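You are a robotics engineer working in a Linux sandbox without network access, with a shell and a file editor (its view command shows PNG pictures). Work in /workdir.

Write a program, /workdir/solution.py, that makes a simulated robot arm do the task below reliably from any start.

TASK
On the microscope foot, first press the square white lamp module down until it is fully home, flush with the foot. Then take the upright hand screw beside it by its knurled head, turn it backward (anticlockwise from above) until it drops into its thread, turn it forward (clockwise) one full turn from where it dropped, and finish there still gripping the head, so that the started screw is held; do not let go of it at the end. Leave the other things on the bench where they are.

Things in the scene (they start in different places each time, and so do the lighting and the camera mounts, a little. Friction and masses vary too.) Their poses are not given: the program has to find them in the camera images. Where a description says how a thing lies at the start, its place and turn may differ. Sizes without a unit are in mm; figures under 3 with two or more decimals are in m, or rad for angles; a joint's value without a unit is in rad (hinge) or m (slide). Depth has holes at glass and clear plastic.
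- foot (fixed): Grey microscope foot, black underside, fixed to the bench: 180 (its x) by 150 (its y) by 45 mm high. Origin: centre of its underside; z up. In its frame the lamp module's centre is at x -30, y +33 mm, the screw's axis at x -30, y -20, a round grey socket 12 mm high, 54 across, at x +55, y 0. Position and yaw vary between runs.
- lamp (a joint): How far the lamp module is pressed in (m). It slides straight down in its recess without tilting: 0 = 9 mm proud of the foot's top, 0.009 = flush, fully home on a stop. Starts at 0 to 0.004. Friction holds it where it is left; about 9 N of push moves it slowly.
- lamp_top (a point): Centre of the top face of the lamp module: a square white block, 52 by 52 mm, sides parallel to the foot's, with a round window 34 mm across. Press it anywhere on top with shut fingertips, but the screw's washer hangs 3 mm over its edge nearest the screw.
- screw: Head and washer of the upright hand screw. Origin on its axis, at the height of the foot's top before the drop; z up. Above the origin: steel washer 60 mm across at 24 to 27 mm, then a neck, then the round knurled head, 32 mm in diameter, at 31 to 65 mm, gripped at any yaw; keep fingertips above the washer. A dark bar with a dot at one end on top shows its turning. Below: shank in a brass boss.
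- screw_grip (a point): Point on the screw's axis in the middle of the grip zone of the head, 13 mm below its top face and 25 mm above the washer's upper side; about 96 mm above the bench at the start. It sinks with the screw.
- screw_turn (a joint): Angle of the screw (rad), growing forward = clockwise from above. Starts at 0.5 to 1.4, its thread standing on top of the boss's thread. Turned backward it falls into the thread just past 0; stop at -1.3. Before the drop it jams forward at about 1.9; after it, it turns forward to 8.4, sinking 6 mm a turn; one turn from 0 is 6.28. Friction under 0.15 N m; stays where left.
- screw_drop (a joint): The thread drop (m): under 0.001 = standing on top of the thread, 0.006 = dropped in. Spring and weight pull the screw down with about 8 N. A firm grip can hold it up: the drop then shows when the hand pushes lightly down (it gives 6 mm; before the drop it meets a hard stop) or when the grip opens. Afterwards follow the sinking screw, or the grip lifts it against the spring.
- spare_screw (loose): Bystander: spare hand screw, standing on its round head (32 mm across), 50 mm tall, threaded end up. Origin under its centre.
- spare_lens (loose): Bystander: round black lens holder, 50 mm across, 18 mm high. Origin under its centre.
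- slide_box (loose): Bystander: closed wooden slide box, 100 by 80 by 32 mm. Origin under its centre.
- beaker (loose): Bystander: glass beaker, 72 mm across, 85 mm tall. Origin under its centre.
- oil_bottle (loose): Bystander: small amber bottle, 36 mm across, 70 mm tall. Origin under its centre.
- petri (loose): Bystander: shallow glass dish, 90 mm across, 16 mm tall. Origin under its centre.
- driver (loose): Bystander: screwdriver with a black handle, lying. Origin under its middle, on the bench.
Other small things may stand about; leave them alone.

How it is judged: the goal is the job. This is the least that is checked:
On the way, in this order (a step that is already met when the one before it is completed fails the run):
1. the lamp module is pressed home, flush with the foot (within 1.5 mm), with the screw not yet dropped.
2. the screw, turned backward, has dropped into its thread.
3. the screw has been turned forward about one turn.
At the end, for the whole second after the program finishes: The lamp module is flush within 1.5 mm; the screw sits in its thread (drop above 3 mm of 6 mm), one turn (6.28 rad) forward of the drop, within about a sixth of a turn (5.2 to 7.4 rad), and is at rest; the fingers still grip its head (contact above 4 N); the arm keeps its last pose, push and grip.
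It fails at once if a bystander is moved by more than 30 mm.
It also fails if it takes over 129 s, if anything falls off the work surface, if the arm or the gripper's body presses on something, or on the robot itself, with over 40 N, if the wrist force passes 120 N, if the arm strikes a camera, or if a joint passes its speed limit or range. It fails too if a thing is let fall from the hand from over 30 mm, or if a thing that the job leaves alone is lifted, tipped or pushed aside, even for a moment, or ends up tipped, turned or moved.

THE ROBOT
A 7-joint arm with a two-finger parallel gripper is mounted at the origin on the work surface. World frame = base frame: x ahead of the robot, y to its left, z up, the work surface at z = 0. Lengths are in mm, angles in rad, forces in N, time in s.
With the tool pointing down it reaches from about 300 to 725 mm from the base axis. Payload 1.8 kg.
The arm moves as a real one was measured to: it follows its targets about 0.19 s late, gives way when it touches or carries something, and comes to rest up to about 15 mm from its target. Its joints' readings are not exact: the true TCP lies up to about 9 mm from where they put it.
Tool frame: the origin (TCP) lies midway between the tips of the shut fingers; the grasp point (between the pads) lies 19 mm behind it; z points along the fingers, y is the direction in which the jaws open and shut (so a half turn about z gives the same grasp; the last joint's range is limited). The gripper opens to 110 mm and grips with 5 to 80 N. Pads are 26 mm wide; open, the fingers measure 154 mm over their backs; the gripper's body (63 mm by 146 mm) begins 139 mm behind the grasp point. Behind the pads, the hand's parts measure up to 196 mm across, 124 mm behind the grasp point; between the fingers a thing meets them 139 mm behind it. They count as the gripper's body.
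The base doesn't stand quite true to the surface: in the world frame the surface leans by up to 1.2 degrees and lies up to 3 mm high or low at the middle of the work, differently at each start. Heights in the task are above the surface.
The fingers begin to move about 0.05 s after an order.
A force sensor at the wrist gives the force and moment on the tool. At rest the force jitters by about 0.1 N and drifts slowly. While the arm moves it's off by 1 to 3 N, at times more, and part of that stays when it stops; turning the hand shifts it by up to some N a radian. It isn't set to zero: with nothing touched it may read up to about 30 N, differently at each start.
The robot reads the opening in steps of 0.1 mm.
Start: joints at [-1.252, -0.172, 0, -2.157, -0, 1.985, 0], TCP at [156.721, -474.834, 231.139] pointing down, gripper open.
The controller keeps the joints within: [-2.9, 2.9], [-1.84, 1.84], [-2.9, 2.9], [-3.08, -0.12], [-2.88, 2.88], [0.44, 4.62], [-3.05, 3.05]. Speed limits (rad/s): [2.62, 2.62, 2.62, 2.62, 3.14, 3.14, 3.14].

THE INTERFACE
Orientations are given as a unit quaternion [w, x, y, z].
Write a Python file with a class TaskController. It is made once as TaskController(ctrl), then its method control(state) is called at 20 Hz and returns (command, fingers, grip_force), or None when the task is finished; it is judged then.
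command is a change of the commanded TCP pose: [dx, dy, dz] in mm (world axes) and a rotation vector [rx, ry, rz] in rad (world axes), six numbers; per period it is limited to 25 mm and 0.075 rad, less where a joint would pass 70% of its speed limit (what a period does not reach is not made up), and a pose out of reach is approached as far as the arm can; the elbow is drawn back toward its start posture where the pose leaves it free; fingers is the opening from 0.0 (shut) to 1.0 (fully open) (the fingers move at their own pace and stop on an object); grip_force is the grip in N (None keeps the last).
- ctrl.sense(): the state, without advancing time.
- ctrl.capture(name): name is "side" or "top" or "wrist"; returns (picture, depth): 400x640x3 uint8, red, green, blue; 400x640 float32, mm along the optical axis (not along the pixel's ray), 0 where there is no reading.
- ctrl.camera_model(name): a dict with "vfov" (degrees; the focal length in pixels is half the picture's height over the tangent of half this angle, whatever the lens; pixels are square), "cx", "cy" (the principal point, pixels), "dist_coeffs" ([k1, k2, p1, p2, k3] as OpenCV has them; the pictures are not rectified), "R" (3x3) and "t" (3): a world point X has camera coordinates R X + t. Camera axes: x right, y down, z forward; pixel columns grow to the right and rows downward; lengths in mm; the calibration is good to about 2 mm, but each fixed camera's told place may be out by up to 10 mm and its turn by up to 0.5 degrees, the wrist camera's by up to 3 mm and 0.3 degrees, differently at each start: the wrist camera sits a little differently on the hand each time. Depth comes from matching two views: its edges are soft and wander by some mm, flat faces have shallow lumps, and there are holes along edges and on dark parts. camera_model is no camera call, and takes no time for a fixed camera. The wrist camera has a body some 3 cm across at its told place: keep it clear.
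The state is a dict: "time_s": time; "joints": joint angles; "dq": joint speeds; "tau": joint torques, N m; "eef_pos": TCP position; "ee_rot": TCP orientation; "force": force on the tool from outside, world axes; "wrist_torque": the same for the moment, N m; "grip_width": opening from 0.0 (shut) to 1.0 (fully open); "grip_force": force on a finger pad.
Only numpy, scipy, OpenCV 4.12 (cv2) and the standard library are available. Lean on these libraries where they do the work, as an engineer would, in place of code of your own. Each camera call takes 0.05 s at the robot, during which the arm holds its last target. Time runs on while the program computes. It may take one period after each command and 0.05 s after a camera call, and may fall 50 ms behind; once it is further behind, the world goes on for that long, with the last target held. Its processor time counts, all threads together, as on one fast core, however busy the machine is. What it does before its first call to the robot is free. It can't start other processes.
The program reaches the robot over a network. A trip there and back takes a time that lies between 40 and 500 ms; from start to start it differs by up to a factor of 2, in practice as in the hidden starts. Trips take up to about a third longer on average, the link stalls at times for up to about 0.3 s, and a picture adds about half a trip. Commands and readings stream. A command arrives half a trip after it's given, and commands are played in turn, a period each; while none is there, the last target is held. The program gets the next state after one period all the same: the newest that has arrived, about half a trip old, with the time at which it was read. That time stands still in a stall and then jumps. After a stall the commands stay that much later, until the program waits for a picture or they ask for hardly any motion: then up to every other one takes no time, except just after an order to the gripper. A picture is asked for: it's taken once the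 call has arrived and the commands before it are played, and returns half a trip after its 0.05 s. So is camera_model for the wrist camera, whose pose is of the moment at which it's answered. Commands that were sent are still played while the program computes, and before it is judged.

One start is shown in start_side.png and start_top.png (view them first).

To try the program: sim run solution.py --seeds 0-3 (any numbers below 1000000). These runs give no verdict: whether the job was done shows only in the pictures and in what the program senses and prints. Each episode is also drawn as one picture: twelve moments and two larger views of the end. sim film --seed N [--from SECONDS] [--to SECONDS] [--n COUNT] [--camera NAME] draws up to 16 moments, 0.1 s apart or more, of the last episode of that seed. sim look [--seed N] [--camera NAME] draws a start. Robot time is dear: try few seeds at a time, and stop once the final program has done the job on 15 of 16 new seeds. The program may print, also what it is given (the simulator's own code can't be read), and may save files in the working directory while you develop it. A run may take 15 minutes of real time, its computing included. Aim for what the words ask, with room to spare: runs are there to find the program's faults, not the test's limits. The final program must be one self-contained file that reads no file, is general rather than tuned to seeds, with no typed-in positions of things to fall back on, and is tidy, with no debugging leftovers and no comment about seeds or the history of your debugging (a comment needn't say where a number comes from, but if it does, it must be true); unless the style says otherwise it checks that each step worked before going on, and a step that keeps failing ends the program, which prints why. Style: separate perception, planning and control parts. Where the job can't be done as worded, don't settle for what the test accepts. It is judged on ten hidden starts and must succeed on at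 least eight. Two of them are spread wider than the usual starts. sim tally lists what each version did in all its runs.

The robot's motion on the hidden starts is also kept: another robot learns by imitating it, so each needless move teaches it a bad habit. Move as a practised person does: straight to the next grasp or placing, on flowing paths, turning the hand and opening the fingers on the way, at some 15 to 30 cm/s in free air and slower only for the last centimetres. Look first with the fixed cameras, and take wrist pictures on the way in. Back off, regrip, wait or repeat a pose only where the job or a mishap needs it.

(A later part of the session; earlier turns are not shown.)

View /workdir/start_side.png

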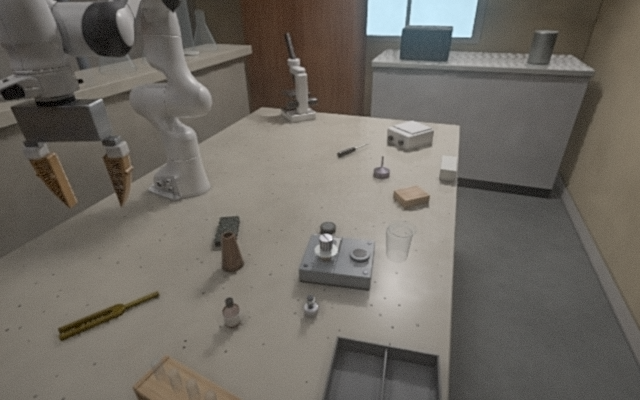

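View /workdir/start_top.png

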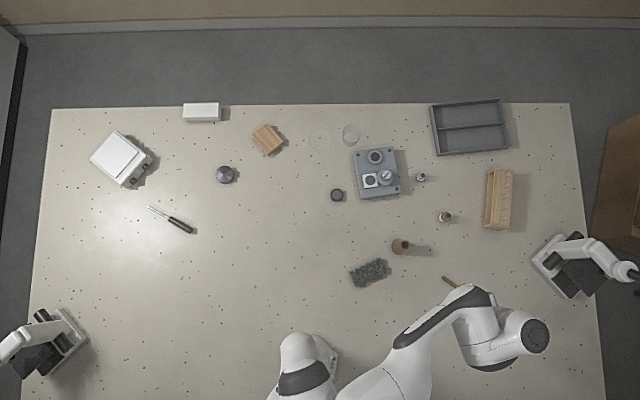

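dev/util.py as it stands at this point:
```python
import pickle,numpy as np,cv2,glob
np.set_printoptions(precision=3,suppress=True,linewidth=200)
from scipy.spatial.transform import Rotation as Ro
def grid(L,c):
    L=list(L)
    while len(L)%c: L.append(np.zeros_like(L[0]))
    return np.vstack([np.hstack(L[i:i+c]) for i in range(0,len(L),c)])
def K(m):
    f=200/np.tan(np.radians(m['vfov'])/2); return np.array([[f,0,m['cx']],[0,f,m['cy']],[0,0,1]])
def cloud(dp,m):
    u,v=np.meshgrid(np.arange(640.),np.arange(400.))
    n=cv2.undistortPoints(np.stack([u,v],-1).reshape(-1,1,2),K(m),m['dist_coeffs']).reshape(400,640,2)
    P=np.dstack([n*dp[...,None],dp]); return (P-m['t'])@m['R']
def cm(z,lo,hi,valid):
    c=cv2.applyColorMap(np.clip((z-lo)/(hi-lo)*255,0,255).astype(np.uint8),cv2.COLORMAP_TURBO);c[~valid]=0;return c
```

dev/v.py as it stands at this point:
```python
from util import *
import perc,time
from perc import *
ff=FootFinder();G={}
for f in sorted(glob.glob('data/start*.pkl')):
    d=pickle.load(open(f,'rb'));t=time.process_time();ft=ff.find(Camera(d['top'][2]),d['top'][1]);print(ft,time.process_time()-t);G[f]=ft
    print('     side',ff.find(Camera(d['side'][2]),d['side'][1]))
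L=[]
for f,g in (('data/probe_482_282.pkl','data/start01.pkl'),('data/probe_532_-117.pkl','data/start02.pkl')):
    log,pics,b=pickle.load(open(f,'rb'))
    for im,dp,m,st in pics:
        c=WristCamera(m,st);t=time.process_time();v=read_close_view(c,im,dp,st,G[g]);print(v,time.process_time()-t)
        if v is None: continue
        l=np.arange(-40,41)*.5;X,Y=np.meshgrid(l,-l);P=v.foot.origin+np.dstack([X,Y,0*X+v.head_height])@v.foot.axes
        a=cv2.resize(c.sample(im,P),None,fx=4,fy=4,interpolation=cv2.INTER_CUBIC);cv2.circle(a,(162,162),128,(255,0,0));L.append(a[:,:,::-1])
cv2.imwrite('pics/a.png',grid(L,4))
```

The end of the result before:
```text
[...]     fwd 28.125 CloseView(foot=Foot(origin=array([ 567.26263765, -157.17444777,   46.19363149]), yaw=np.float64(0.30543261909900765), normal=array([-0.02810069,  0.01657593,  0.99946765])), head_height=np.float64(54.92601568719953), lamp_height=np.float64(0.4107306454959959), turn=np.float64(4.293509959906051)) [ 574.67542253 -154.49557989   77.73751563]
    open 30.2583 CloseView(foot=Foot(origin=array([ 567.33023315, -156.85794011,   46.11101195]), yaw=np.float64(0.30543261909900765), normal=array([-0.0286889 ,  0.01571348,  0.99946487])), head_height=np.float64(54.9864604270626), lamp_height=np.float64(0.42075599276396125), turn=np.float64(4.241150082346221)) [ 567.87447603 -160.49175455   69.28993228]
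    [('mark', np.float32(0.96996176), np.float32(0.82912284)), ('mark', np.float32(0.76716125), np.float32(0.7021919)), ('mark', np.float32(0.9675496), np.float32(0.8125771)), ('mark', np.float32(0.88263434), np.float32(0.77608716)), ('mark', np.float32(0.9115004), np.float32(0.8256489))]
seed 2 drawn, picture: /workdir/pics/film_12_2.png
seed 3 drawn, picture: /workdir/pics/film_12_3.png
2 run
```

```bash
cd /workdir; cat > dev/v.py <<'E'
from util import *
import sys
L=[]
for f in sorted(glob.glob('data/p2*.pkl')):
    log,pics=pickle.load(open(f,'rb'))
    L+=[p[0][:,:,::-1] for p in pics[1:4]]
    for i,(ph,st,p,push) in enumerate(log):
        if i%4==0 and ph!='go':
            R=Ro.from_quat(st['ee_rot'],scalar_first=True);e=(R*(Ro.from_euler('z',p[3])*Ro.from_euler('x',np.pi)).inv()).as_rotvec()
            print(ph,i,'%.2f'%st['time_s'],p[:3].round(1),st['eef_pos'].round(1),'q7 %.2f'%st['joints'][6],R.as_matrix()[:2,2],st['force'][:2].round(1),'%.1f'%push,'%.2f'%st['wrist_torque'][2],'%.1f %.0f'%(st['grip_width']*110,st['grip_force']))
cv2.imwrite('pics/a.png',grid(L,3))
E
python3 dev/v.py
```

View /workdir/pics/a.png

View /workdir/pics/film_12_3.png

```text
down 68 4.17 [ 559.8 -102.8  176.2] [559.5 -97.9 178.7] q7 -0.93 [-0.01  0.02] [-1.6 -3.3] 0.0 -0.04 109.9 0
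down 72 5.03 [ 561.1 -100.3  168.2] [559.8 -98.1 176.4] q7 -0.93 [-0.011  0.017] [-0.6 -3.3] -0.2 -0.04 109.9 0
down 76 5.24 [565.3 -92.8 142.3] [559.8 -98.1 176.4] q7 -0.93 [-0.011  0.017] [-0.8 -3. ] -0.4 -0.04 103.2 0
down 80 5.42 [568.2 -88.  111.2] [560.  -98.2 176.3] q7 -0.93 [-0.011  0.016] [-1.  -3.1] -0.0 -0.04 34.0 0
down 84 5.60 [568.8 -87.9  81.2] [562.  -96.3 171.6] q7 -0.93 [-0.005  0.015] [-1.2 -3. ] 0.7 -0.06 1.0 0
down 88 5.84 [569.  -88.   67.2] [566.5 -87.1 141.2] q7 -0.93 [-0.001  0.018] [-1.1 -3. ] 0.4 -0.04 0.4 0
press 92 6.04 [569.  -88.   65.7] [568.1 -82.7 107.8] q7 -0.92 [-0.005  0.02 ] [-1.3 -2.4] -0.4 -0.04 0.4 0
press 96 6.22 [569.  -88.   62.7] [568.4 -83.3  82.7] q7 -0.92 [-0.007  0.02 ] [-1.1 -3.2] -0.9 -0.05 0.4 0
press 100 6.43 [569.  -88.   59.7] [567.8 -84.   67.3] q7 -0.92 [-0.011  0.021] [-0.9 -3.3] -1.1 -0.05 0.4 0
press 104 6.60 [569.  -88.   56.7] [568.3 -84.3  66.2] q7 -0.92 [-0.011  0.019] [-1.4 -3.5] -0.7 -0.05 0.4 0
press 108 6.83 [569.  -88.   53.7] [568.9 -84.8  65.9] q7 -0.92 [-0.009  0.016] [-1.  -3.2] -0.1 -0.04 0.4 0
press 112 7.05 [569.  -88.   50.7] [568.8 -85.3  63.3] q7 -0.92 [-0.009  0.014] [-1.1 -3.3] -0.2 -0.05 0.4 0
press 116 7.23 [569.  -88.   47.7] [568.7 -85.6  60.3] q7 -0.92 [-0.009  0.013] [-1.2 -3.4] -0.2 -0.06 0.4 0
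press 120 7.42 [569.  -88.   44.7] [568.7 -85.9  57.5] q7 -0.92 [-0.01   0.012] [-1.2 -3.3] -0.4 -0.03 0.4 0
press 124 7.63 [569.  -88.   41.7] [568.8 -86.2  55. ] q7 -0.92 [-0.01  0.01] [-2.6 -2.9] 4.0 -0.04 0.4 2
press 128 7.83 [569.  -88.   38.7] [568.8 -86.2  54.9] q7 -0.92 [-0.01   0.008] [-2.5 -2.8] 5.0 -0.04 0.4 3
press 132 8.03 [569.  -88.   35.7] [568.8 -86.2  54.8] q7 -0.92 [-0.01   0.007] [-2.6 -2.5] 5.5 -0.05 0.4 3
press 136 8.22 [569.  -88.   32.7] [568.8 -86.2  54.3] q7 -0.92 [-0.009  0.005] [-2.7 -2.3] 5.7 -0.04 0.4 3
press 140 8.43 [569.  -88.   29.7] [568.8 -86.1  52.6] q7 -0.92 [-0.007  0.004] [-2.4 -2.2] 5.9 -0.03 0.4 3
press 144 8.64 [569.  -88.   26.7] [568.8 -86.1  49.9] q7 -0.92 [-0.007  0.003] [-2.3 -2.5] 6.0 -0.05 0.4 3
press 148 8.84 [569.  -88.   23.7] [568.9 -86.   46.9] q7 -0.92 [-0.007  0.002] [-2.6 -2. ] 6.6 -0.05 0.4 3
press 152 9.05 [569.  -88.   20.7] [568.9 -86.   46.6] q7 -0.92 [-0.007  0.001] [-3.7 -1.7] 11.0 -0.04 0.4 6
press 156 9.20 [569.  -88.   17.7] [568.9 -86.   46.6] q7 -0.92 [-0.007  0.   ] [-4.  -1.4] 11.4 -0.04 0.4 6
press 160 9.41 [569.  -88.   14.7] [569.  -86.   46.5] q7 -0.92 [-0.007 -0.001] [-4.5 -1.3] 13.1 -0.04 0.4 7
press 164 9.62 [569.  -88.   11.7] [569.  -86.   46.3] q7 -0.92 [-0.007 -0.002] [-5.1 -1.1] 15.1 -0.04 0.4 8
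press 168 9.83 [569.  -88.    8.7] [569.  -86.   46.2] q7 -0.92 [-0.007 -0.003] [-5.7 -1. ] 17.4 -0.04 0.4 9
press 172 10.04 [569.  -88.    5.7] [569.  -86.   46.1] q7 -0.92 [-0.007 -0.003] [-6.5 -0.7] 19.3 -0.03 0.4 10
press 176 10.25 [569.  -88.    4.9] [569.  -86.   45.9] q7 -0.92 [-0.006 -0.003] [-7.  -0.9] 21.1 -0.03 0.4 11
press 180 10.44 [569.  -88.    4.9] [569.  -86.   45.8] q7 -0.92 [-0.006 -0.003] [-7.4 -0.7] 23.2 -0.03 0.4 12
press 184 10.64 [569.  -88.    4.9] [569.  -86.   45.7] q7 -0.92 [-0.006 -0.003] [-8.2 -0.6] 25.0 -0.03 0.4 13
press 188 10.85 [569.  -88.    4.9] [569.  -86.   45.7] q7 -0.92 [-0.006 -0.003] [-8.1 -0.7] 25.2 -0.03 0.4 13
press 192 11.05 [569.  -88.    4.9] [569.  -86.   45.7] q7 -0.92 [-0.006 -0.003] [-8.1 -0.7] 25.3 -0.02 0.4 13
press 196 11.24 [569.  -88.    4.9] [569.  -86.   45.7] q7 -0.92 [-0.006 -0.003] [-8.2 -0.8] 25.6 -0.03 0.4 13
over 200 11.42 [569.  -88.    6.9] [569.  -86.   45.7] q7 -0.92 [-0.006 -0.003] [-8.1 -0.7] 25.5 -0.03 0.4 13
over 204 11.63 [568.9 -87.9  25.6] [569.  -86.   45.7] q7 -0.92 [-0.006 -0.003] [-8.4 -0.7] 25.7 -0.02 0.4 13
over 208 11.82 [568.7 -87.7  56.9] [569.  -86.   45.7] q7 -0.92 [-0.006 -0.003] [-8.4 -0.9] 25.9 -0.03 0.4 13
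over 212 12.04 [568.5 -87.5  88.9] [569.1 -86.   45.9] q7 -0.92 [-0.006 -0.003] [-8.2 -1. ] 22.6 -0.02 0.4 11
over 216 12.22 [567.6 -88.4 119.7] [569.4 -86.   46.7] q7 -0.92 [-0.004 -0.004] [-6.3 -1.3] 10.4 -0.03 0.4 6
over 220 12.43 [ 559.  -101.6  136. ] [571.4 -87.9  50.1] q7 -0.92 [ 0.002 -0.006] [-1.3 -3.2] -1.5 -0.04 0.4 0
over 224 12.64 [ 544.1 -125.   136.3] [574.8 -90.7  73.6] q7 -0.92 [ 0.007 -0.009] [-1.2 -3.6] -0.5 -0.05 0.4 0
over 228 12.79 [ 537.9 -135.   127.5] [575.7 -91.4 100.7] q7 -0.92 [ 0.009 -0.011] [-0.5 -2.6] 0.1 -0.04 0.4 0
over 232 13.04 [ 537.8 -135.6  113.7] [ 570.7 -101.5  133.3] q7 -0.93 [ 0.015 -0.016] [-0.9 -2.2] 0.6 -0.03 62.7 0
over 236 13.22 [ 538.  -135.7   99.7] [ 561.3 -122.2  137. ] q7 -0.97 [ 0.013 -0.02 ] [-0.7 -3.6] -0.2 -0.04 69.8 0
over 240 13.45 [ 538.1 -135.9   88.5] [ 543.3 -140.6  127.3] q7 -1.00 [-0.01  -0.015] [-1.6 -4.1] -0.5 -0.04 70.0 0
over 244 13.64 [ 538.2 -135.9   85.6] [ 537.8 -139.7  117.8] q7 -1.01 [-0.014 -0.013] [-0.7 -3.2] -0.1 -0.05 70.0 0
over 248 13.83 [ 538.2 -135.9   85.5] [ 536.5 -139.2  106.1] q7 -1.01 [-0.013 -0.013] [-1.1 -3.4] -0.2 -0.04 70.0 0
over 252 14.04 [ 538.2 -135.9   85.5] [ 536.1 -139.1   92.8] q7 -1.01 [-0.014 -0.013] [-1.1 -3.1] -0.8 -0.05 70.0 0
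over 256 14.24 [ 538.2 -135.9   85.5] [ 536.1 -138.9   87.3] q7 -1.01 [-0.017 -0.013] [-0.9 -3.1] -0.7 -0.04 70.0 0
over 260 14.43 [ 538.2 -135.9   85.5] [ 536.4 -138.8   87.1] q7 -1.01 [-0.016 -0.013] [-1.  -3.2] -0.6 -0.03 70.0 0
grip 264 14.62 [ 538.2 -135.9   85.5] [ 536.5 -138.6   87.2] q7 -1.01 [-0.016 -0.013] [-1.  -3.1] -0.3 -0.04 70.0 0
grip 268 14.82 [ 538.2 -135.9   85.5] [ 536.5 -138.4   87.1] q7 -1.01 [-0.016 -0.013] [-1.  -3.2] -0.5 -0.04 70.0 0
load 272 15.68 [ 538.2 -135.9   85. ] [ 532.4 -133.5   86.9] q7 -1.01 [-0.026 -0.002] [-5.5 -1.6] 3.5 0.01 29.0 30
load 276 15.86 [ 538.2 -135.9   85. ] [ 532.4 -133.5   86.9] q7 -1.01 [-0.026 -0.002] [-5.8 -1.6] 3.6 0.00 29.0 30
load 280 16.10 [ 538.2 -135.9   85. ] [ 532.4 -133.6   86.9] q7 -1.01 [-0.026 -0.002] [-5.7 -1.6] 3.6 0.00 29.0 30
back 284 16.25 [ 538.2 -135.9   85. ] [ 532.4 -133.5   86.9] q7 -1.01 [-0.026 -0.002] [-5.7 -1.5] 3.6 -0.00 29.0 30
back 288 16.45 [ 538.2 -135.9   85. ] [ 532.4 -133.5   86.9] q7 -1.01 [-0.026 -0.002] [-5.7 -1.6] 3.6 0.01 29.0 30
back 292 16.69 [ 538.2 -135.9   85. ] [ 532.4 -133.5   86.9] q7 -1.01 [-0.026 -0.002] [-5.5 -1.8] 3.6 0.02 29.0 30
back 296 16.79 [ 538.2 -135.9   85. ] [ 532.4 -133.5   86.9] q7 -1.01 [-0.026 -0.002] [-5.5 -1.6] 3.6 0.00 29.0 30
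back 300 17.08 [ 538.2 -135.9   85. ] [ 532.4 -133.7   86.9] q7 -1.03 [-0.026 -0.002] [-4.2 -1.7] 2.8 -0.11 29.0 30
back 304 17.28 [ 538.2 -135.9   85. ] [ 532.6 -133.9   86.9] q7 -1.07 [-0.025 -0.002] [-3.2 -2.8] 1.2 -0.09 29.0 30
back 308 17.45 [ 538.2 -135.9   85. ] [ 533.2 -134.5   87. ] q7 -1.16 [-0.022 -0.002] [-2.3 -3. ] -1.3 -0.13 29.0 30
back 312 17.69 [ 538.2 -135.9   85. ] [ 535.1 -135.6   87.1] q7 -1.39 [-0.016 -0.001] [-1.9 -4. ] -0.5 -0.15 29.0 30
back 316 17.88 [ 538.2 -135.9   85. ] [ 537.2 -136.3   87. ] q7 -1.62 [-0.01 -0.  ] [-1.  -4.3] -0.6 -0.16 29.0 30
back 320 18.10 [ 538.2 -135.9   85. ] [ 539.7 -136.3   87. ] q7 -1.89 [-0.003  0.001] [ 0.6 -4.6] -3.0 -0.17 29.0 30
back 324 18.28 [ 538.2 -135.9   85. ] [ 541.7 -135.9   86.4] q7 -2.11 [0.002 0.001] [ 2.2 -4.5] -3.1 -0.16 29.0 30
back 328 18.49 [ 538.2 -135.9   85. ] [ 544.3 -135.3   82.1] q7 -2.31 [0.006 0.003] [-0.4 -3.8] -2.7 -0.09 29.0 30
back 332 18.69 [ 538.2 -135.9   85. ] [ 544.8 -134.4   82.2] q7 -2.43 [0.006 0.003] [ 3.  -5.1] -3.3 -0.14 29.0 30
back 336 18.89 [ 538.2 -135.9   85. ] [ 545.1 -134.2   82.3] q7 -2.48 [0.007 0.003] [ 3.  -4.3] -4.3 -0.15 29.0 30
back 340 18.97 [ 538.2 -135.9   85. ] [ 545.2 -134.2   82.3] q7 -2.49 [0.008 0.003] [ 3. -4.] -4.5 -0.15 29.0 30
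back 344 19.29 [ 538.2 -135.9   85. ] [ 545.3 -134.2   82.3] q7 -2.50 [0.008 0.003] [ 3.  -3.9] -4.5 -0.14 29.0 30
back 348 19.48 [ 538.2 -135.9   85. ] [ 545.3 -134.2   82.3] q7 -2.50 [0.008 0.003] [ 2.9 -3.7] -4.6 -0.15 29.0 30
fwd 352 20.43 [ 538.2 -135.9   85. ] [ 545.3 -134.1   82.3] q7 -2.50 [0.008 0.003] [ 2.9 -4.3] -4.4 -0.14 29.0 30
fwd 356 20.57 [ 538.2 -135.9   84.9] [ 545.3 -134.1   82.3] q7 -2.50 [0.008 0.003] [ 3.  -4.2] -4.6 -0.13 29.0 30
fwd 360 20.79 [ 538.2 -135.9   84.6] [ 545.3 -134.1   82.3] q7 -2.50 [0.008 0.003] [ 2.8 -4.1] -4.6 -0.14 29.0 30
fwd 364 21.03 [ 538.2 -135.9   84.4] [ 545.3 -134.3   82.3] q7 -2.49 [0.008 0.002] [ 2.7 -3. ] -4.0 -0.05 29.0 30
fwd 368 21.23 [ 538.2 -135.9   84.1] [ 544.8 -135.3   82.1] q7 -2.35 [0.007 0.   ] [-3.  -1.8] -0.2 0.01 29.0 30
fwd 372 21.39 [ 538.2 -135.9   83.9] [ 543.3 -136.    81.8] q7 -2.17 [ 0.003 -0.001] [-3.6 -2.6] 1.6 0.01 29.0 30
fwd 376 21.63 [ 538.2 -135.9   83.6] [ 540.9 -136.6   81.6] q7 -1.90 [-0.004 -0.003] [-5.4 -1.8] 2.3 0.03 29.0 30
fwd 380 21.84 [ 538.2 -135.9   83.4] [ 538.3 -136.5   81.3] q7 -1.63 [-0.011 -0.004] [-5.2 -2.3] 2.6 0.04 29.0 30
fwd 384 22.01 [ 538.2 -135.9   83.1] [ 536.3 -135.9   81.2] q7 -1.42 [-0.014 -0.003] [-5.8 -1.6] 3.5 0.05 29.0 30
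fwd 388 22.23 [ 538.2 -135.9   82.9] [ 533.9 -134.5   81. ] q7 -1.14 [-0.019 -0.001] [-6.9 -0.8] 3.5 0.08 29.0 30
fwd 392 22.45 [ 538.2 -135.9   82.6] [ 532.  -132.4   80.8] q7 -0.85 [-0.023  0.002] [-7.8  0.1] 3.9 0.09 29.0 30
fwd 396 22.62 [ 538.2 -135.9   82.4] [ 530.9 -130.4   80.6] q7 -0.64 [-0.025  0.004] [-7.5  0.5] 4.7 0.09 29.0 30
fwd 400 22.82 [ 538.2 -135.9   82.1] [ 530.3 -127.8   80.4] q7 -0.38 [-0.026  0.007] [-7.2  1.6] 4.4 0.09 29.0 30
fwd 404 23.03 [ 538.2 -135.9   81.9] [ 530.4 -125.    80.2] q7 -0.10 [-0.026  0.01 ] [-7.5  2.1] 3.8 0.08 29.0 30
fwd 408 23.21 [ 538.2 -135.9   81.7] [ 530.8 -122.6   80.2] q7 0.13 [-0.026  0.013] [-4.6  2.7] 1.3 0.07 29.0 30
fwd 412 23.45 [ 538.2 -135.9   81.4] [ 531.9 -119.7   80. ] q7 0.44 [-0.024  0.016] [-0.4  2.3] -2.2 0.06 29.0 30
fwd 416 23.65 [ 538.2 -135.9   81.2] [ 533.9 -118.    79.9] q7 0.70 [-0.019  0.018] [0.9 2.8] -3.1 0.07 29.0 30
fwd 420 23.84 [ 538.2 -135.9   80.9] [ 536.1 -116.9   79.6] q7 0.95 [-0.014  0.018] [1.2 2.4] -3.4 0.07 29.0 30
fwd 424 24.04 [ 538.2 -135.9   80.7] [ 538.7 -116.3   79.3] q7 1.21 [-0.008  0.017] [1.9 2.3] -4.0 0.08 29.0 30
fwd 428 24.22 [ 538.2 -135.9   80.4] [ 540.8 -116.4   79.1] q7 1.44 [-0.002  0.015] [3.2 2.7] -3.7 0.06 29.0 30
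fwd 432 24.43 [ 538.2 -135.9   80.2] [ 543.4 -117.2   78.8] q7 1.72 [0.005 0.013] [4.2 2. ] -4.8 0.06 29.0 30
fwd 436 24.66 [ 538.2 -135.9   80.1] [ 545.7 -118.7   78.5] q7 2.01 [0.01 0.01] [5.3 1.2] -5.1 0.06 29.0 30
fwd 440 24.82 [ 538.2 -135.9   80.1] [ 547.1 -120.1   78.3] q7 2.23 [0.013 0.008] [5.2 1.4] -5.4 0.04 29.0 30
fwd 444 25.04 [ 538.2 -135.9   80.1] [ 548.4 -122.3   78. ] q7 2.48 [0.015 0.006] [5.1 0.5] -5.6 0.02 29.0 30
fwd 448 25.23 [ 538.2 -135.9   80.1] [ 548.8 -123.4   77.9] q7 2.60 [0.016 0.005] [ 5.5 -0.9] -5.2 0.01 29.0 30
fwd 452 25.44 [ 538.2 -135.9   80.1] [ 548.9 -123.6   77.8] q7 2.64 [0.016 0.005] [ 5.1 -0.7] -5.4 0.01 29.0 30
fwd 456 25.66 [ 538.2 -135.9   80.1] [ 548.9 -123.8   77.8] q7 2.64 [0.016 0.005] [ 5.3 -0.7] -4.9 0.00 29.0 30
open 460 26.50 [ 538.2 -135.9   80.1] [ 549.2 -123.9   77.8] q7 2.64 [0.017 0.01 ] [ 3.6 -0.8] -3.3 0.01 29.0 30
open 464 26.74 [ 538.2 -135.9   80.1] [ 549.2 -123.9   77.8] q7 2.64 [0.017 0.01 ] [ 3.7 -1.1] -3.1 0.01 29.0 30
open 468 26.96 [ 538.2 -135.9   80.1] [ 548.2 -126.2   77.6] q7 2.64 [0.016 0.01 ] [-1.8 -4.1] -0.9 0.02 50.0 0
open 472 27.13 [ 538.2 -135.9   80.1] [ 546.3 -133.6   77.6] q7 2.64 [0.015 0.007] [-1.5 -4.8] -0.7 0.03 54.9 0
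open 476 27.32 [ 538.2 -135.9   80.1] [ 545.9 -134.9   77.6] q7 2.64 [0.015 0.007] [-1.6 -4.6] -0.4 0.03 55.0 0
open 480 27.54 [ 538.2 -135.9   80.1] [ 546.2 -133.5   77.5] q7 2.64 [0.015 0.008] [-1.5 -4.5] -0.3 0.03 55.0 0
down 68 5.43 [ 554.3 -134.3  172. ] [ 554.7 -130.5  174.4] q7 -0.94 [-0.01   0.017] [ 4.2 -0.2] 0.1 -0.02 109.9 0
down 72 5.61 [ 551.8 -125.5  155.8] [ 554.6 -130.6  174.4] q7 -0.94 [-0.01   0.017] [ 4.2 -0.1] 0.1 -0.02 109.9 0
down 76 5.80 [ 548.3 -112.9  127.9] [ 554.7 -130.6  174.4] q7 -0.94 [-0.01   0.017] [ 4.3 -0.2] -0.1 -0.02 109.9 0
down 80 5.97 [ 547.7 -109.2   97.1] [ 554.7 -130.7  174.4] q7 -0.94 [-0.01   0.017] [ 4.5 -0.2] 0.0 -0.02 71.3 0
down 84 6.23 [ 548.3 -109.5   72. ] [ 555.1 -128.2  170. ] q7 -0.94 [-0.007  0.015] [ 3.8 -0.8] 0.9 -0.03 1.2 0
down 88 6.43 [ 548.4 -109.6   65.7] [ 553.1 -119.3  153.4] q7 -0.94 [-0.004  0.014] [ 4.5 -0.6] 0.3 -0.02 0.4 0
press 92 6.61 [ 548.4 -109.7   63.4] [ 550.4 -108.9  129.7] q7 -0.93 [-0.003  0.016] [4.5 0.2] 0.9 -0.02 0.4 0
press 96 6.83 [ 548.4 -109.7   60.4] [ 548.1 -103.9   94.6] q7 -0.92 [-0.004  0.019] [3.8 0.1] -0.5 -0.02 0.4 0
press 100 7.03 [ 548.4 -109.7   57.4] [ 547.  -105.2   71.6] q7 -0.91 [-0.008  0.02 ] [ 4.4 -0.8] -1.2 -0.02 0.4 0
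press 104 7.22 [ 548.4 -109.7   54.4] [ 547.1 -105.8   64.9] q7 -0.91 [-0.011  0.021] [ 4.5 -0.2] -0.2 -0.02 0.4 0
press 108 7.44 [ 548.4 -109.7   51.4] [ 548.  -106.    64.9] q7 -0.91 [-0.009  0.018] [ 4.1 -0.2] 0.0 -0.02 0.4 0
press 112 7.63 [ 548.4 -109.7   48.4] [ 548.4 -106.4   63.8] q7 -0.91 [-0.008  0.016] [ 4.5 -0.3] 0.0 -0.03 0.4 0
press 116 7.81 [ 548.4 -109.7   45.4] [ 548.3 -106.8   61. ] q7 -0.91 [-0.008  0.015] [ 4.  -0.7] 0.1 -0.02 0.4 0
press 120 7.99 [ 548.4 -109.7   42.4] [ 548.3 -107.    57.9] q7 -0.91 [-0.009  0.014] [ 4.1 -0.3] 0.1 -0.03 0.4 0
press 124 8.20 [ 548.4 -109.7   39.4] [ 548.3 -107.2   54.7] q7 -0.91 [-0.009  0.013] [ 4.1 -0.5] -0.1 -0.02 0.4 0
press 128 8.41 [ 548.4 -109.7   36.4] [ 548.3 -107.5   51.6] q7 -0.91 [-0.009  0.012] [ 4.4 -0.7] 0.2 -0.02 0.4 0
press 132 8.58 [ 548.4 -109.7   33.4] [ 548.3 -107.5   51.1] q7 -0.91 [-0.009  0.011] [3.  0.2] 4.7 -0.02 0.4 3
press 136 8.82 [ 548.4 -109.7   30.4] [ 548.4 -107.5   51. ] q7 -0.91 [-0.009  0.009] [2.7 0.4] 5.5 -0.02 0.4 3
press 140 8.93 [ 548.4 -109.7   27.4] [ 548.4 -107.5   50.9] q7 -0.91 [-0.009  0.009] [2.6 0.4] 5.8 -0.01 0.4 3
press 144 9.19 [ 548.4 -109.7   24.4] [ 548.4 -107.5   49.5] q7 -0.91 [-0.007  0.007] [2.7 0.6] 6.3 -0.02 0.4 3
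press 148 9.43 [ 548.4 -109.7   21.4] [ 548.5 -107.4   46.8] q7 -0.91 [-0.006  0.005] [2.5 0.8] 6.6 -0.03 0.4 3
press 152 9.62 [ 548.4 -109.7   18.4] [ 548.6 -107.4   44.6] q7 -0.91 [-0.006  0.005] [1.4 1.3] 11.2 -0.01 0.4 5
press 156 9.75 [ 548.4 -109.7   15.4] [ 548.6 -107.4   44.6] q7 -0.91 [-0.006  0.004] [1.5 1.2] 11.7 -0.01 0.4 6
press 160 10.04 [ 548.4 -109.7   12.4] [ 548.6 -107.4   44.5] q7 -0.91 [-0.006  0.003] [1.1 1.5] 12.5 -0.01 0.4 6
press 164 10.22 [ 548.4 -109.7    9.4] [ 548.6 -107.4   44.4] q7 -0.91 [-0.006  0.002] [0.5 1.5] 14.4 -0.01 0.4 7
press 168 10.41 [ 548.4 -109.7    6.4] [ 548.6 -107.4   44.3] q7 -0.91 [-0.006  0.002] [-0.   1.7] 16.3 -0.01 0.4 8
press 172 10.61 [ 548.4 -109.7    3.4] [ 548.6 -107.4   44.1] q7 -0.91 [-0.006  0.001] [-0.6  2. ] 18.4 -0.00 0.4 9
press 176 10.83 [ 548.4 -109.7    1.9] [ 548.7 -107.4   44. ] q7 -0.91 [-0.006  0.   ] [-1.5  2.3] 20.7 -0.00 0.4 10
press 180 11.03 [ 548.4 -109.7    1.9] [ 548.7 -107.4   43.9] q7 -0.91 [-0.005 -0.001] [-2.   2.4] 22.7 -0.00 0.4 11
press 184 11.20 [ 548.4 -109.7    1.9] [ 548.7 -107.4   43.8] q7 -0.91 [-0.005 -0.001] [-2.5  2.7] 24.5 -0.01 0.4 12
press 188 11.43 [ 548.4 -109.7    1.9] [ 548.7 -107.4   43.7] q7 -0.91 [-0.005 -0.002] [-3.4  2.8] 26.5 0.00 0.4 13
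press 192 11.56 [ 548.4 -109.7    1.9] [ 548.7 -107.4   43.6] q7 -0.91 [-0.005 -0.002] [-3.3  2.8] 26.5 -0.01 0.4 13
press 196 11.77 [ 548.4 -109.7    1.9] [ 548.7 -107.4   43.6] q7 -0.91 [-0.005 -0.002] [-3.3  2.7] 26.9 -0.01 0.4 14
over 200 11.98 [ 548.4 -109.6    2.6] [ 548.7 -107.4   43.6] q7 -0.91 [-0.005 -0.003] [-3.2  3. ] 27.0 -0.00 0.4 14
over 204 12.19 [ 548.3 -109.5   15.9] [ 548.7 -107.4   43.6] q7 -0.91 [-0.005 -0.003] [-3.4  2.9] 27.3 -0.00 0.4 14
over 208 12.41 [ 547.9 -109.3   45.9] [ 548.7 -107.4   43.6] q7 -0.91 [-0.005 -0.003] [-3.3  2.7] 27.3 0.00 0.4 14
over 212 12.62 [ 547.5 -109.    77.9] [ 548.7 -107.4   43.6] q7 -0.91 [-0.005 -0.003] [-3.4  2.9] 27.4 -0.01 0.4 14
over 216 12.80 [ 547.1 -108.9  109.7] [ 548.7 -107.4   43.7] q7 -0.91 [-0.005 -0.003] [-3.3  2.8] 25.6 0.00 0.4 13
over 220 12.99 [ 549.6 -117.5  132.7] [ 549.  -107.4   44.4] q7 -0.91 [-0.004 -0.003] [-1.9  2.6] 14.2 -0.01 0.4 7
over 224 13.15 [ 557.7 -143.3  137.2] [ 549.5 -107.9   45.6] q7 -0.91 [-0.002 -0.004] [4.2 0.2] -0.0 -0.02 0.4 0
over 228 13.43 [ 563.4 -161.   131.7] [ 553.1 -111.6   68.8] q7 -0.91 [ 0.005 -0.008] [ 4.7 -0.7] -0.7 -0.02 0.4 0
over 232 13.59 [ 564.3 -163.1  118.6] [ 554.5 -112.8   97.4] q7 -0.91 [ 0.008 -0.01 ] [ 4.3 -0.7] -1.4 -0.02 0.4 0
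over 236 13.73 [ 564.7 -163.4  104.6] [ 555.4 -115.7  120.9] q7 -0.91 [ 0.012 -0.013] [ 4.  -0.2] 0.8 -0.02 26.3 0
over 240 14.03 [ 565.  -163.6   91.7] [ 560.1 -144.9  139.9] q7 -0.95 [ 0.021 -0.02 ] [3.3 0.1] 1.0 -0.03 69.9 0
over 244 14.24 [ 565.1 -163.7   86.2] [ 561.4 -164.4  132.9] q7 -0.98 [ 0.013 -0.021] [ 4.1 -1.4] -0.2 -0.02 70.0 0
over 248 14.44 [ 565.1 -163.7   86. ] [ 558.  -165.   118.2] q7 -0.99 [-0.008 -0.014] [ 4.1 -0.1] -0.3 -0.01 70.0 0
over 252 14.62 [ 565.1 -163.7   86. ] [ 559.3 -165.3  106.2] q7 -0.99 [-0.013 -0.013] [ 4.3 -0.5] -0.0 -0.02 70.0 0
over 256 14.82 [ 565.1 -163.7   86. ] [ 561.4 -166.    94.9] q7 -0.99 [-0.014 -0.013] [ 4.1 -0.5] -0.0 -0.02 70.0 0
over 260 14.93 [ 565.1 -163.7   86. ] [ 561.9 -166.1   90. ] q7 -0.99 [-0.016 -0.013] [ 4.1 -0.4] -0.1 -0.02 70.0 0
grip 264 15.22 [ 565.1 -163.7   86. ] [ 562.1 -166.2   87.5] q7 -0.99 [-0.016 -0.013] [ 4.2 -0.5] 0.1 -0.03 70.0 0
grip 268 15.38 [ 565.1 -163.7   86. ] [ 562.3 -166.1   87.5] q7 -0.99 [-0.016 -0.013] [ 4.3 -0.4] 0.2 -0.02 70.0 0
load 272 16.56 [ 565.1 -163.7   85. ] [ 559.7 -162.1   87.5] q7 -0.99 [-0.023 -0.004] [1.  0.7] 2.2 0.01 29.1 30
load 276 16.73 [ 565.1 -163.7   83. ] [ 559.7 -162.1   87.5] q7 -0.99 [-0.023 -0.004] [1.1 0.7] 2.1 0.00 29.1 30
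load 280 16.93 [ 565.1 -163.7   81. ] [ 559.7 -162.1   87.5] q7 -0.99 [-0.023 -0.004] [1.3 0.7] 2.3 0.00 29.1 30
load 284 17.18 [ 565.1 -163.7   79. ] [ 559.7 -162.1   87.5] q7 -0.99 [-0.023 -0.004] [1.3 0.7] 2.2 0.01 29.1 30
load 288 17.36 [ 565.1 -163.7   77. ] [ 559.7 -162.1   87.5] q7 -0.99 [-0.023 -0.004] [1.1 0.7] 2.4 0.01 29.1 30
load 292 17.57 [ 565.1 -163.7   75. ] [ 559.6 -162.1   87.4] q7 -0.99 [-0.023 -0.004] [1.5 0.6] 2.8 0.01 29.1 30
load 296 17.72 [ 565.1 -163.7   74.5] [ 559.6 -162.1   87.4] q7 -0.99 [-0.023 -0.004] [1.2 0.5] 3.5 0.01 29.1 30
load 300 17.88 [ 565.1 -163.7   74.5] [ 559.5 -162.1   87.3] q7 -0.99 [-0.023 -0.004] [1.2 0.5] 4.6 0.02 29.1 30
load 304 18.18 [ 565.1 -163.7   74.5] [ 559.5 -162.1   87.2] q7 -0.99 [-0.023 -0.004] [0.6 1. ] 6.7 0.02 29.1 30
back 308 18.38 [ 565.1 -163.7   74.5] [ 559.5 -162.1   87.2] q7 -0.99 [-0.023 -0.004] [0.5 0.7] 7.7 0.03 29.1 30
back 312 18.59 [ 565.1 -163.7   74.5] [ 559.5 -162.1   87.2] q7 -0.99 [-0.023 -0.004] [0.4 0.9] 7.7 0.02 29.1 30
back 316 18.79 [ 565.1 -163.7   74.5] [ 559.5 -162.1   87.2] q7 -0.99 [-0.023 -0.004] [0.4 1.1] 7.5 0.01 29.1 30
back 320 18.98 [ 565.1 -163.7   74.5] [ 559.5 -162.1   87.2] q7 -0.99 [-0.023 -0.004] [0.4 1. ] 7.7 0.02 29.1 30
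back 324 19.12 [ 565.1 -163.7   74.5] [ 559.5 -162.1   87.2] q7 -0.99 [-0.023 -0.004] [0.3 1. ] 7.7 0.01 29.1 30
back 328 19.35 [ 565.1 -163.7   74.5] [ 559.7 -162.2   87.2] q7 -1.01 [-0.022 -0.004] [0.1 0.6] 7.5 -0.07 29.1 30
back 332 19.54 [ 565.1 -163.7   74.5] [ 560.1 -162.5   87.1] q7 -1.07 [-0.02  -0.003] [1.1 0.2] 6.7 -0.08 29.1 30
back 336 19.73 [ 565.1 -163.7   74.5] [ 561.  -163.2   87.1] q7 -1.20 [-0.016 -0.001] [ 1.2 -0.6] 5.9 -0.11 29.1 30
back 340 19.93 [ 565.1 -163.7   74.5] [ 562.4 -163.8   86.8] q7 -1.40 [-0.01   0.002] [ 1.2 -1.7] 5.2 -0.11 29.1 30
back 344 20.17 [ 565.1 -163.7   74.5] [ 564.5 -164.    83.8] q7 -1.65 [-0.003  0.004] [ 5.8 -2.5] -7.2 -0.12 29.1 30
back 348 20.38 [ 565.1 -163.7   74.5] [ 566.2 -164.1   81.7] q7 -1.83 [0.    0.005] [ 4.4 -2.6] 2.2 -0.08 29.1 30
back 352 20.53 [ 565.1 -163.7   74.5] [ 566.7 -164.1   81.8] q7 -1.90 [0.002 0.005] [ 5.  -2.5] 1.9 -0.10 29.1 30
back 356 20.73 [ 565.1 -163.7   74.5] [ 567.  -164.1   81.8] q7 -1.94 [0.003 0.004] [ 4.8 -2.1] 2.0 -0.09 29.1 30
back 360 20.98 [ 565.1 -163.7   74.5] [ 567.1 -164.1   81.8] q7 -1.95 [0.003 0.004] [ 5.2 -1.9] 1.8 -0.09 29.1 30
back 364 21.15 [ 565.1 -163.7   74.5] [ 567.1 -164.1   81.8] q7 -1.95 [0.003 0.004] [ 5.3 -2. ] 1.8 -0.09 29.1 30
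fwd 368 22.31 [ 565.1 -163.7   74.4] [ 567.1 -164.1   81.8] q7 -1.96 [0.003 0.004] [ 5.2 -1.8] 2.2 -0.10 29.1 30
fwd 372 22.52 [ 565.1 -163.7   74.3] [ 567.1 -164.1   81.8] q7 -1.96 [0.003 0.004] [ 5.3 -2.1] 2.2 -0.10 29.1 30
fwd 376 22.75 [ 565.1 -163.7   74. ] [ 567.1 -164.1   81.8] q7 -1.96 [0.003 0.004] [ 5.2 -1.9] 2.2 -0.09 29.1 30
fwd 380 22.98 [ 565.1 -163.7   73.8] [ 567.1 -164.2   81.8] q7 -1.96 [0.003 0.003] [ 5.6 -1.1] 2.4 -0.10 29.1 30
fwd 384 23.18 [ 565.1 -163.7   73.5] [ 567.  -164.5   81.7] q7 -1.89 [0.002 0.001] [ 2. -0.] 5.3 0.03 29.1 30
fwd 388 23.38 [ 565.1 -163.7   73.3] [ 565.7 -164.5   81.5] q7 -1.68 [-0.003 -0.003] [-0.8  1.2] 8.8 0.08 29.1 30
fwd 392 23.58 [ 565.1 -163.7   73. ] [ 563.8 -164.    81.3] q7 -1.44 [-0.007 -0.003] [-2.   1.6] 8.5 0.09 29.1 30
fwd 396 23.68 [ 565.1 -163.7   72.8] [ 562.9 -163.6   81.2] q7 -1.32 [-0.009 -0.003] [-2.7  2.1] 9.1 0.09 29.1 30
fwd 400 23.94 [ 565.1 -163.7   72.5] [ 560.7 -161.8   80.9] q7 -0.98 [-0.013 -0.   ] [-2.7  3.6] 9.8 0.11 29.1 30
fwd 404 24.19 [ 565.1 -163.7   72.3] [ 559.3 -159.4   80.6] q7 -0.66 [-0.016  0.003] [-3.1  3.9] 9.6 0.11 29.1 30
fwd 408 24.37 [ 565.1 -163.7   72. ] [ 558.8 -157.5   80.5] q7 -0.44 [-0.018  0.006] [-2.9  4.2] 9.7 0.11 29.1 30
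fwd 412 24.57 [ 565.1 -163.7   71.8] [ 558.7 -155.2   80.3] q7 -0.18 [-0.018  0.009] [-3.2  5.5] 9.9 0.11 29.1 30
fwd 416 24.77 [ 565.1 -163.7   71.5] [ 559.  -152.8   80.1] q7 0.08 [-0.017  0.012] [0. 5.] 6.8 0.10 29.1 30
fwd 420 24.96 [ 565.1 -163.7   71.3] [ 559.5 -150.8   80. ] q7 0.32 [-0.016  0.015] [3.1 4.8] 4.3 0.08 29.1 30
fwd 424 25.18 [ 565.1 -163.7   71. ] [ 561.2 -149.2   79.9] q7 0.59 [-0.013  0.017] [5.3 5.3] 3.3 0.08 29.1 30
fwd 428 25.38 [ 565.1 -163.7   70.8] [ 563.1 -148.1   79.7] q7 0.83 [-0.008  0.018] [5.8 5.5] 2.8 0.06 29.1 30
fwd 432 25.58 [ 565.1 -163.7   70.5] [ 564.9 -147.6   79.5] q7 1.05 [-0.004  0.017] [5.6 5.8] 2.7 0.07 29.1 30
fwd 436 25.75 [ 565.1 -163.7   70.3] [ 566.7 -147.6   79.3] q7 1.26 [0.001 0.016] [6.8 6. ] 2.1 0.07 29.1 30
fwd 440 25.93 [ 565.1 -163.7   70.1] [ 568.5 -147.9   79.1] q7 1.49 [0.005 0.014] [7.9 5. ] 2.1 0.06 29.1 30
fwd 444 26.16 [ 565.1 -163.7   70. ] [ 570.6 -148.9   78.8] q7 1.79 [0.011 0.011] [9.2 4.6] 2.0 0.05 29.1 30
fwd 448 26.37 [ 565.1 -163.7   70. ] [ 572.2 -150.3   78.5] q7 2.05 [0.015 0.009] [9.9 3.4] 1.1 0.03 29.1 30
fwd 452 26.57 [ 565.1 -163.7   70. ] [ 573.3 -152.1   78.2] q7 2.32 [0.017 0.006] [9.5 2.8] 1.9 0.01 29.1 30
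fwd 456 26.68 [ 565.1 -163.7   70. ] [ 573.6 -152.8   78.1] q7 2.43 [0.017 0.005] [9.9 2.9] 1.3 0.00 29.1 30
fwd 460 26.97 [ 565.1 -163.7   70. ] [ 574.  -154.    77.9] q7 2.59 [0.018 0.003] [9.5 1.7] 1.5 0.00 29.1 30
fwd 464 27.18 [ 565.1 -163.7   70. ] [ 574.1 -154.2   77.9] q7 2.60 [0.018 0.004] [9.4 1.8] 1.6 0.00 29.1 30
open 468 28.34 [ 565.1 -163.7   70. ] [ 574.7 -154.5   77.7] q7 2.61 [0.021 0.014] [5.2 1.8] 6.7 0.01 29.1 30
open 472 28.53 [ 565.1 -163.7   70. ] [ 574.7 -154.5   77.7] q7 2.61 [0.021 0.014] [5.4 1.7] 6.7 0.01 29.1 30
open 476 28.75 [ 565.1 -163.7   70. ] [ 574.7 -154.5   77.7] q7 2.61 [0.021 0.014] [5.5 1.8] 6.8 0.02 29.1 30
open 480 28.93 [ 565.1 -163.7   70. ] [ 572.8 -155.6   75.7] q7 2.62 [0.016 0.012] [ 5.2 -0.7] -0.1 0.01 49.0 0
open 484 29.13 [ 565.1 -163.7   70. ] [ 568.7 -160.8   70.9] q7 2.62 [0.007 0.01 ] [ 5.  -0.9] -0.2 -0.00 54.9 0
open 488 29.32 [ 565.1 -163.7   70. ] [ 568.2 -161.3   70.2] q7 2.62 [0.006 0.01 ] [ 5.1 -0.7] 0.1 -0.00 55.0 0
```

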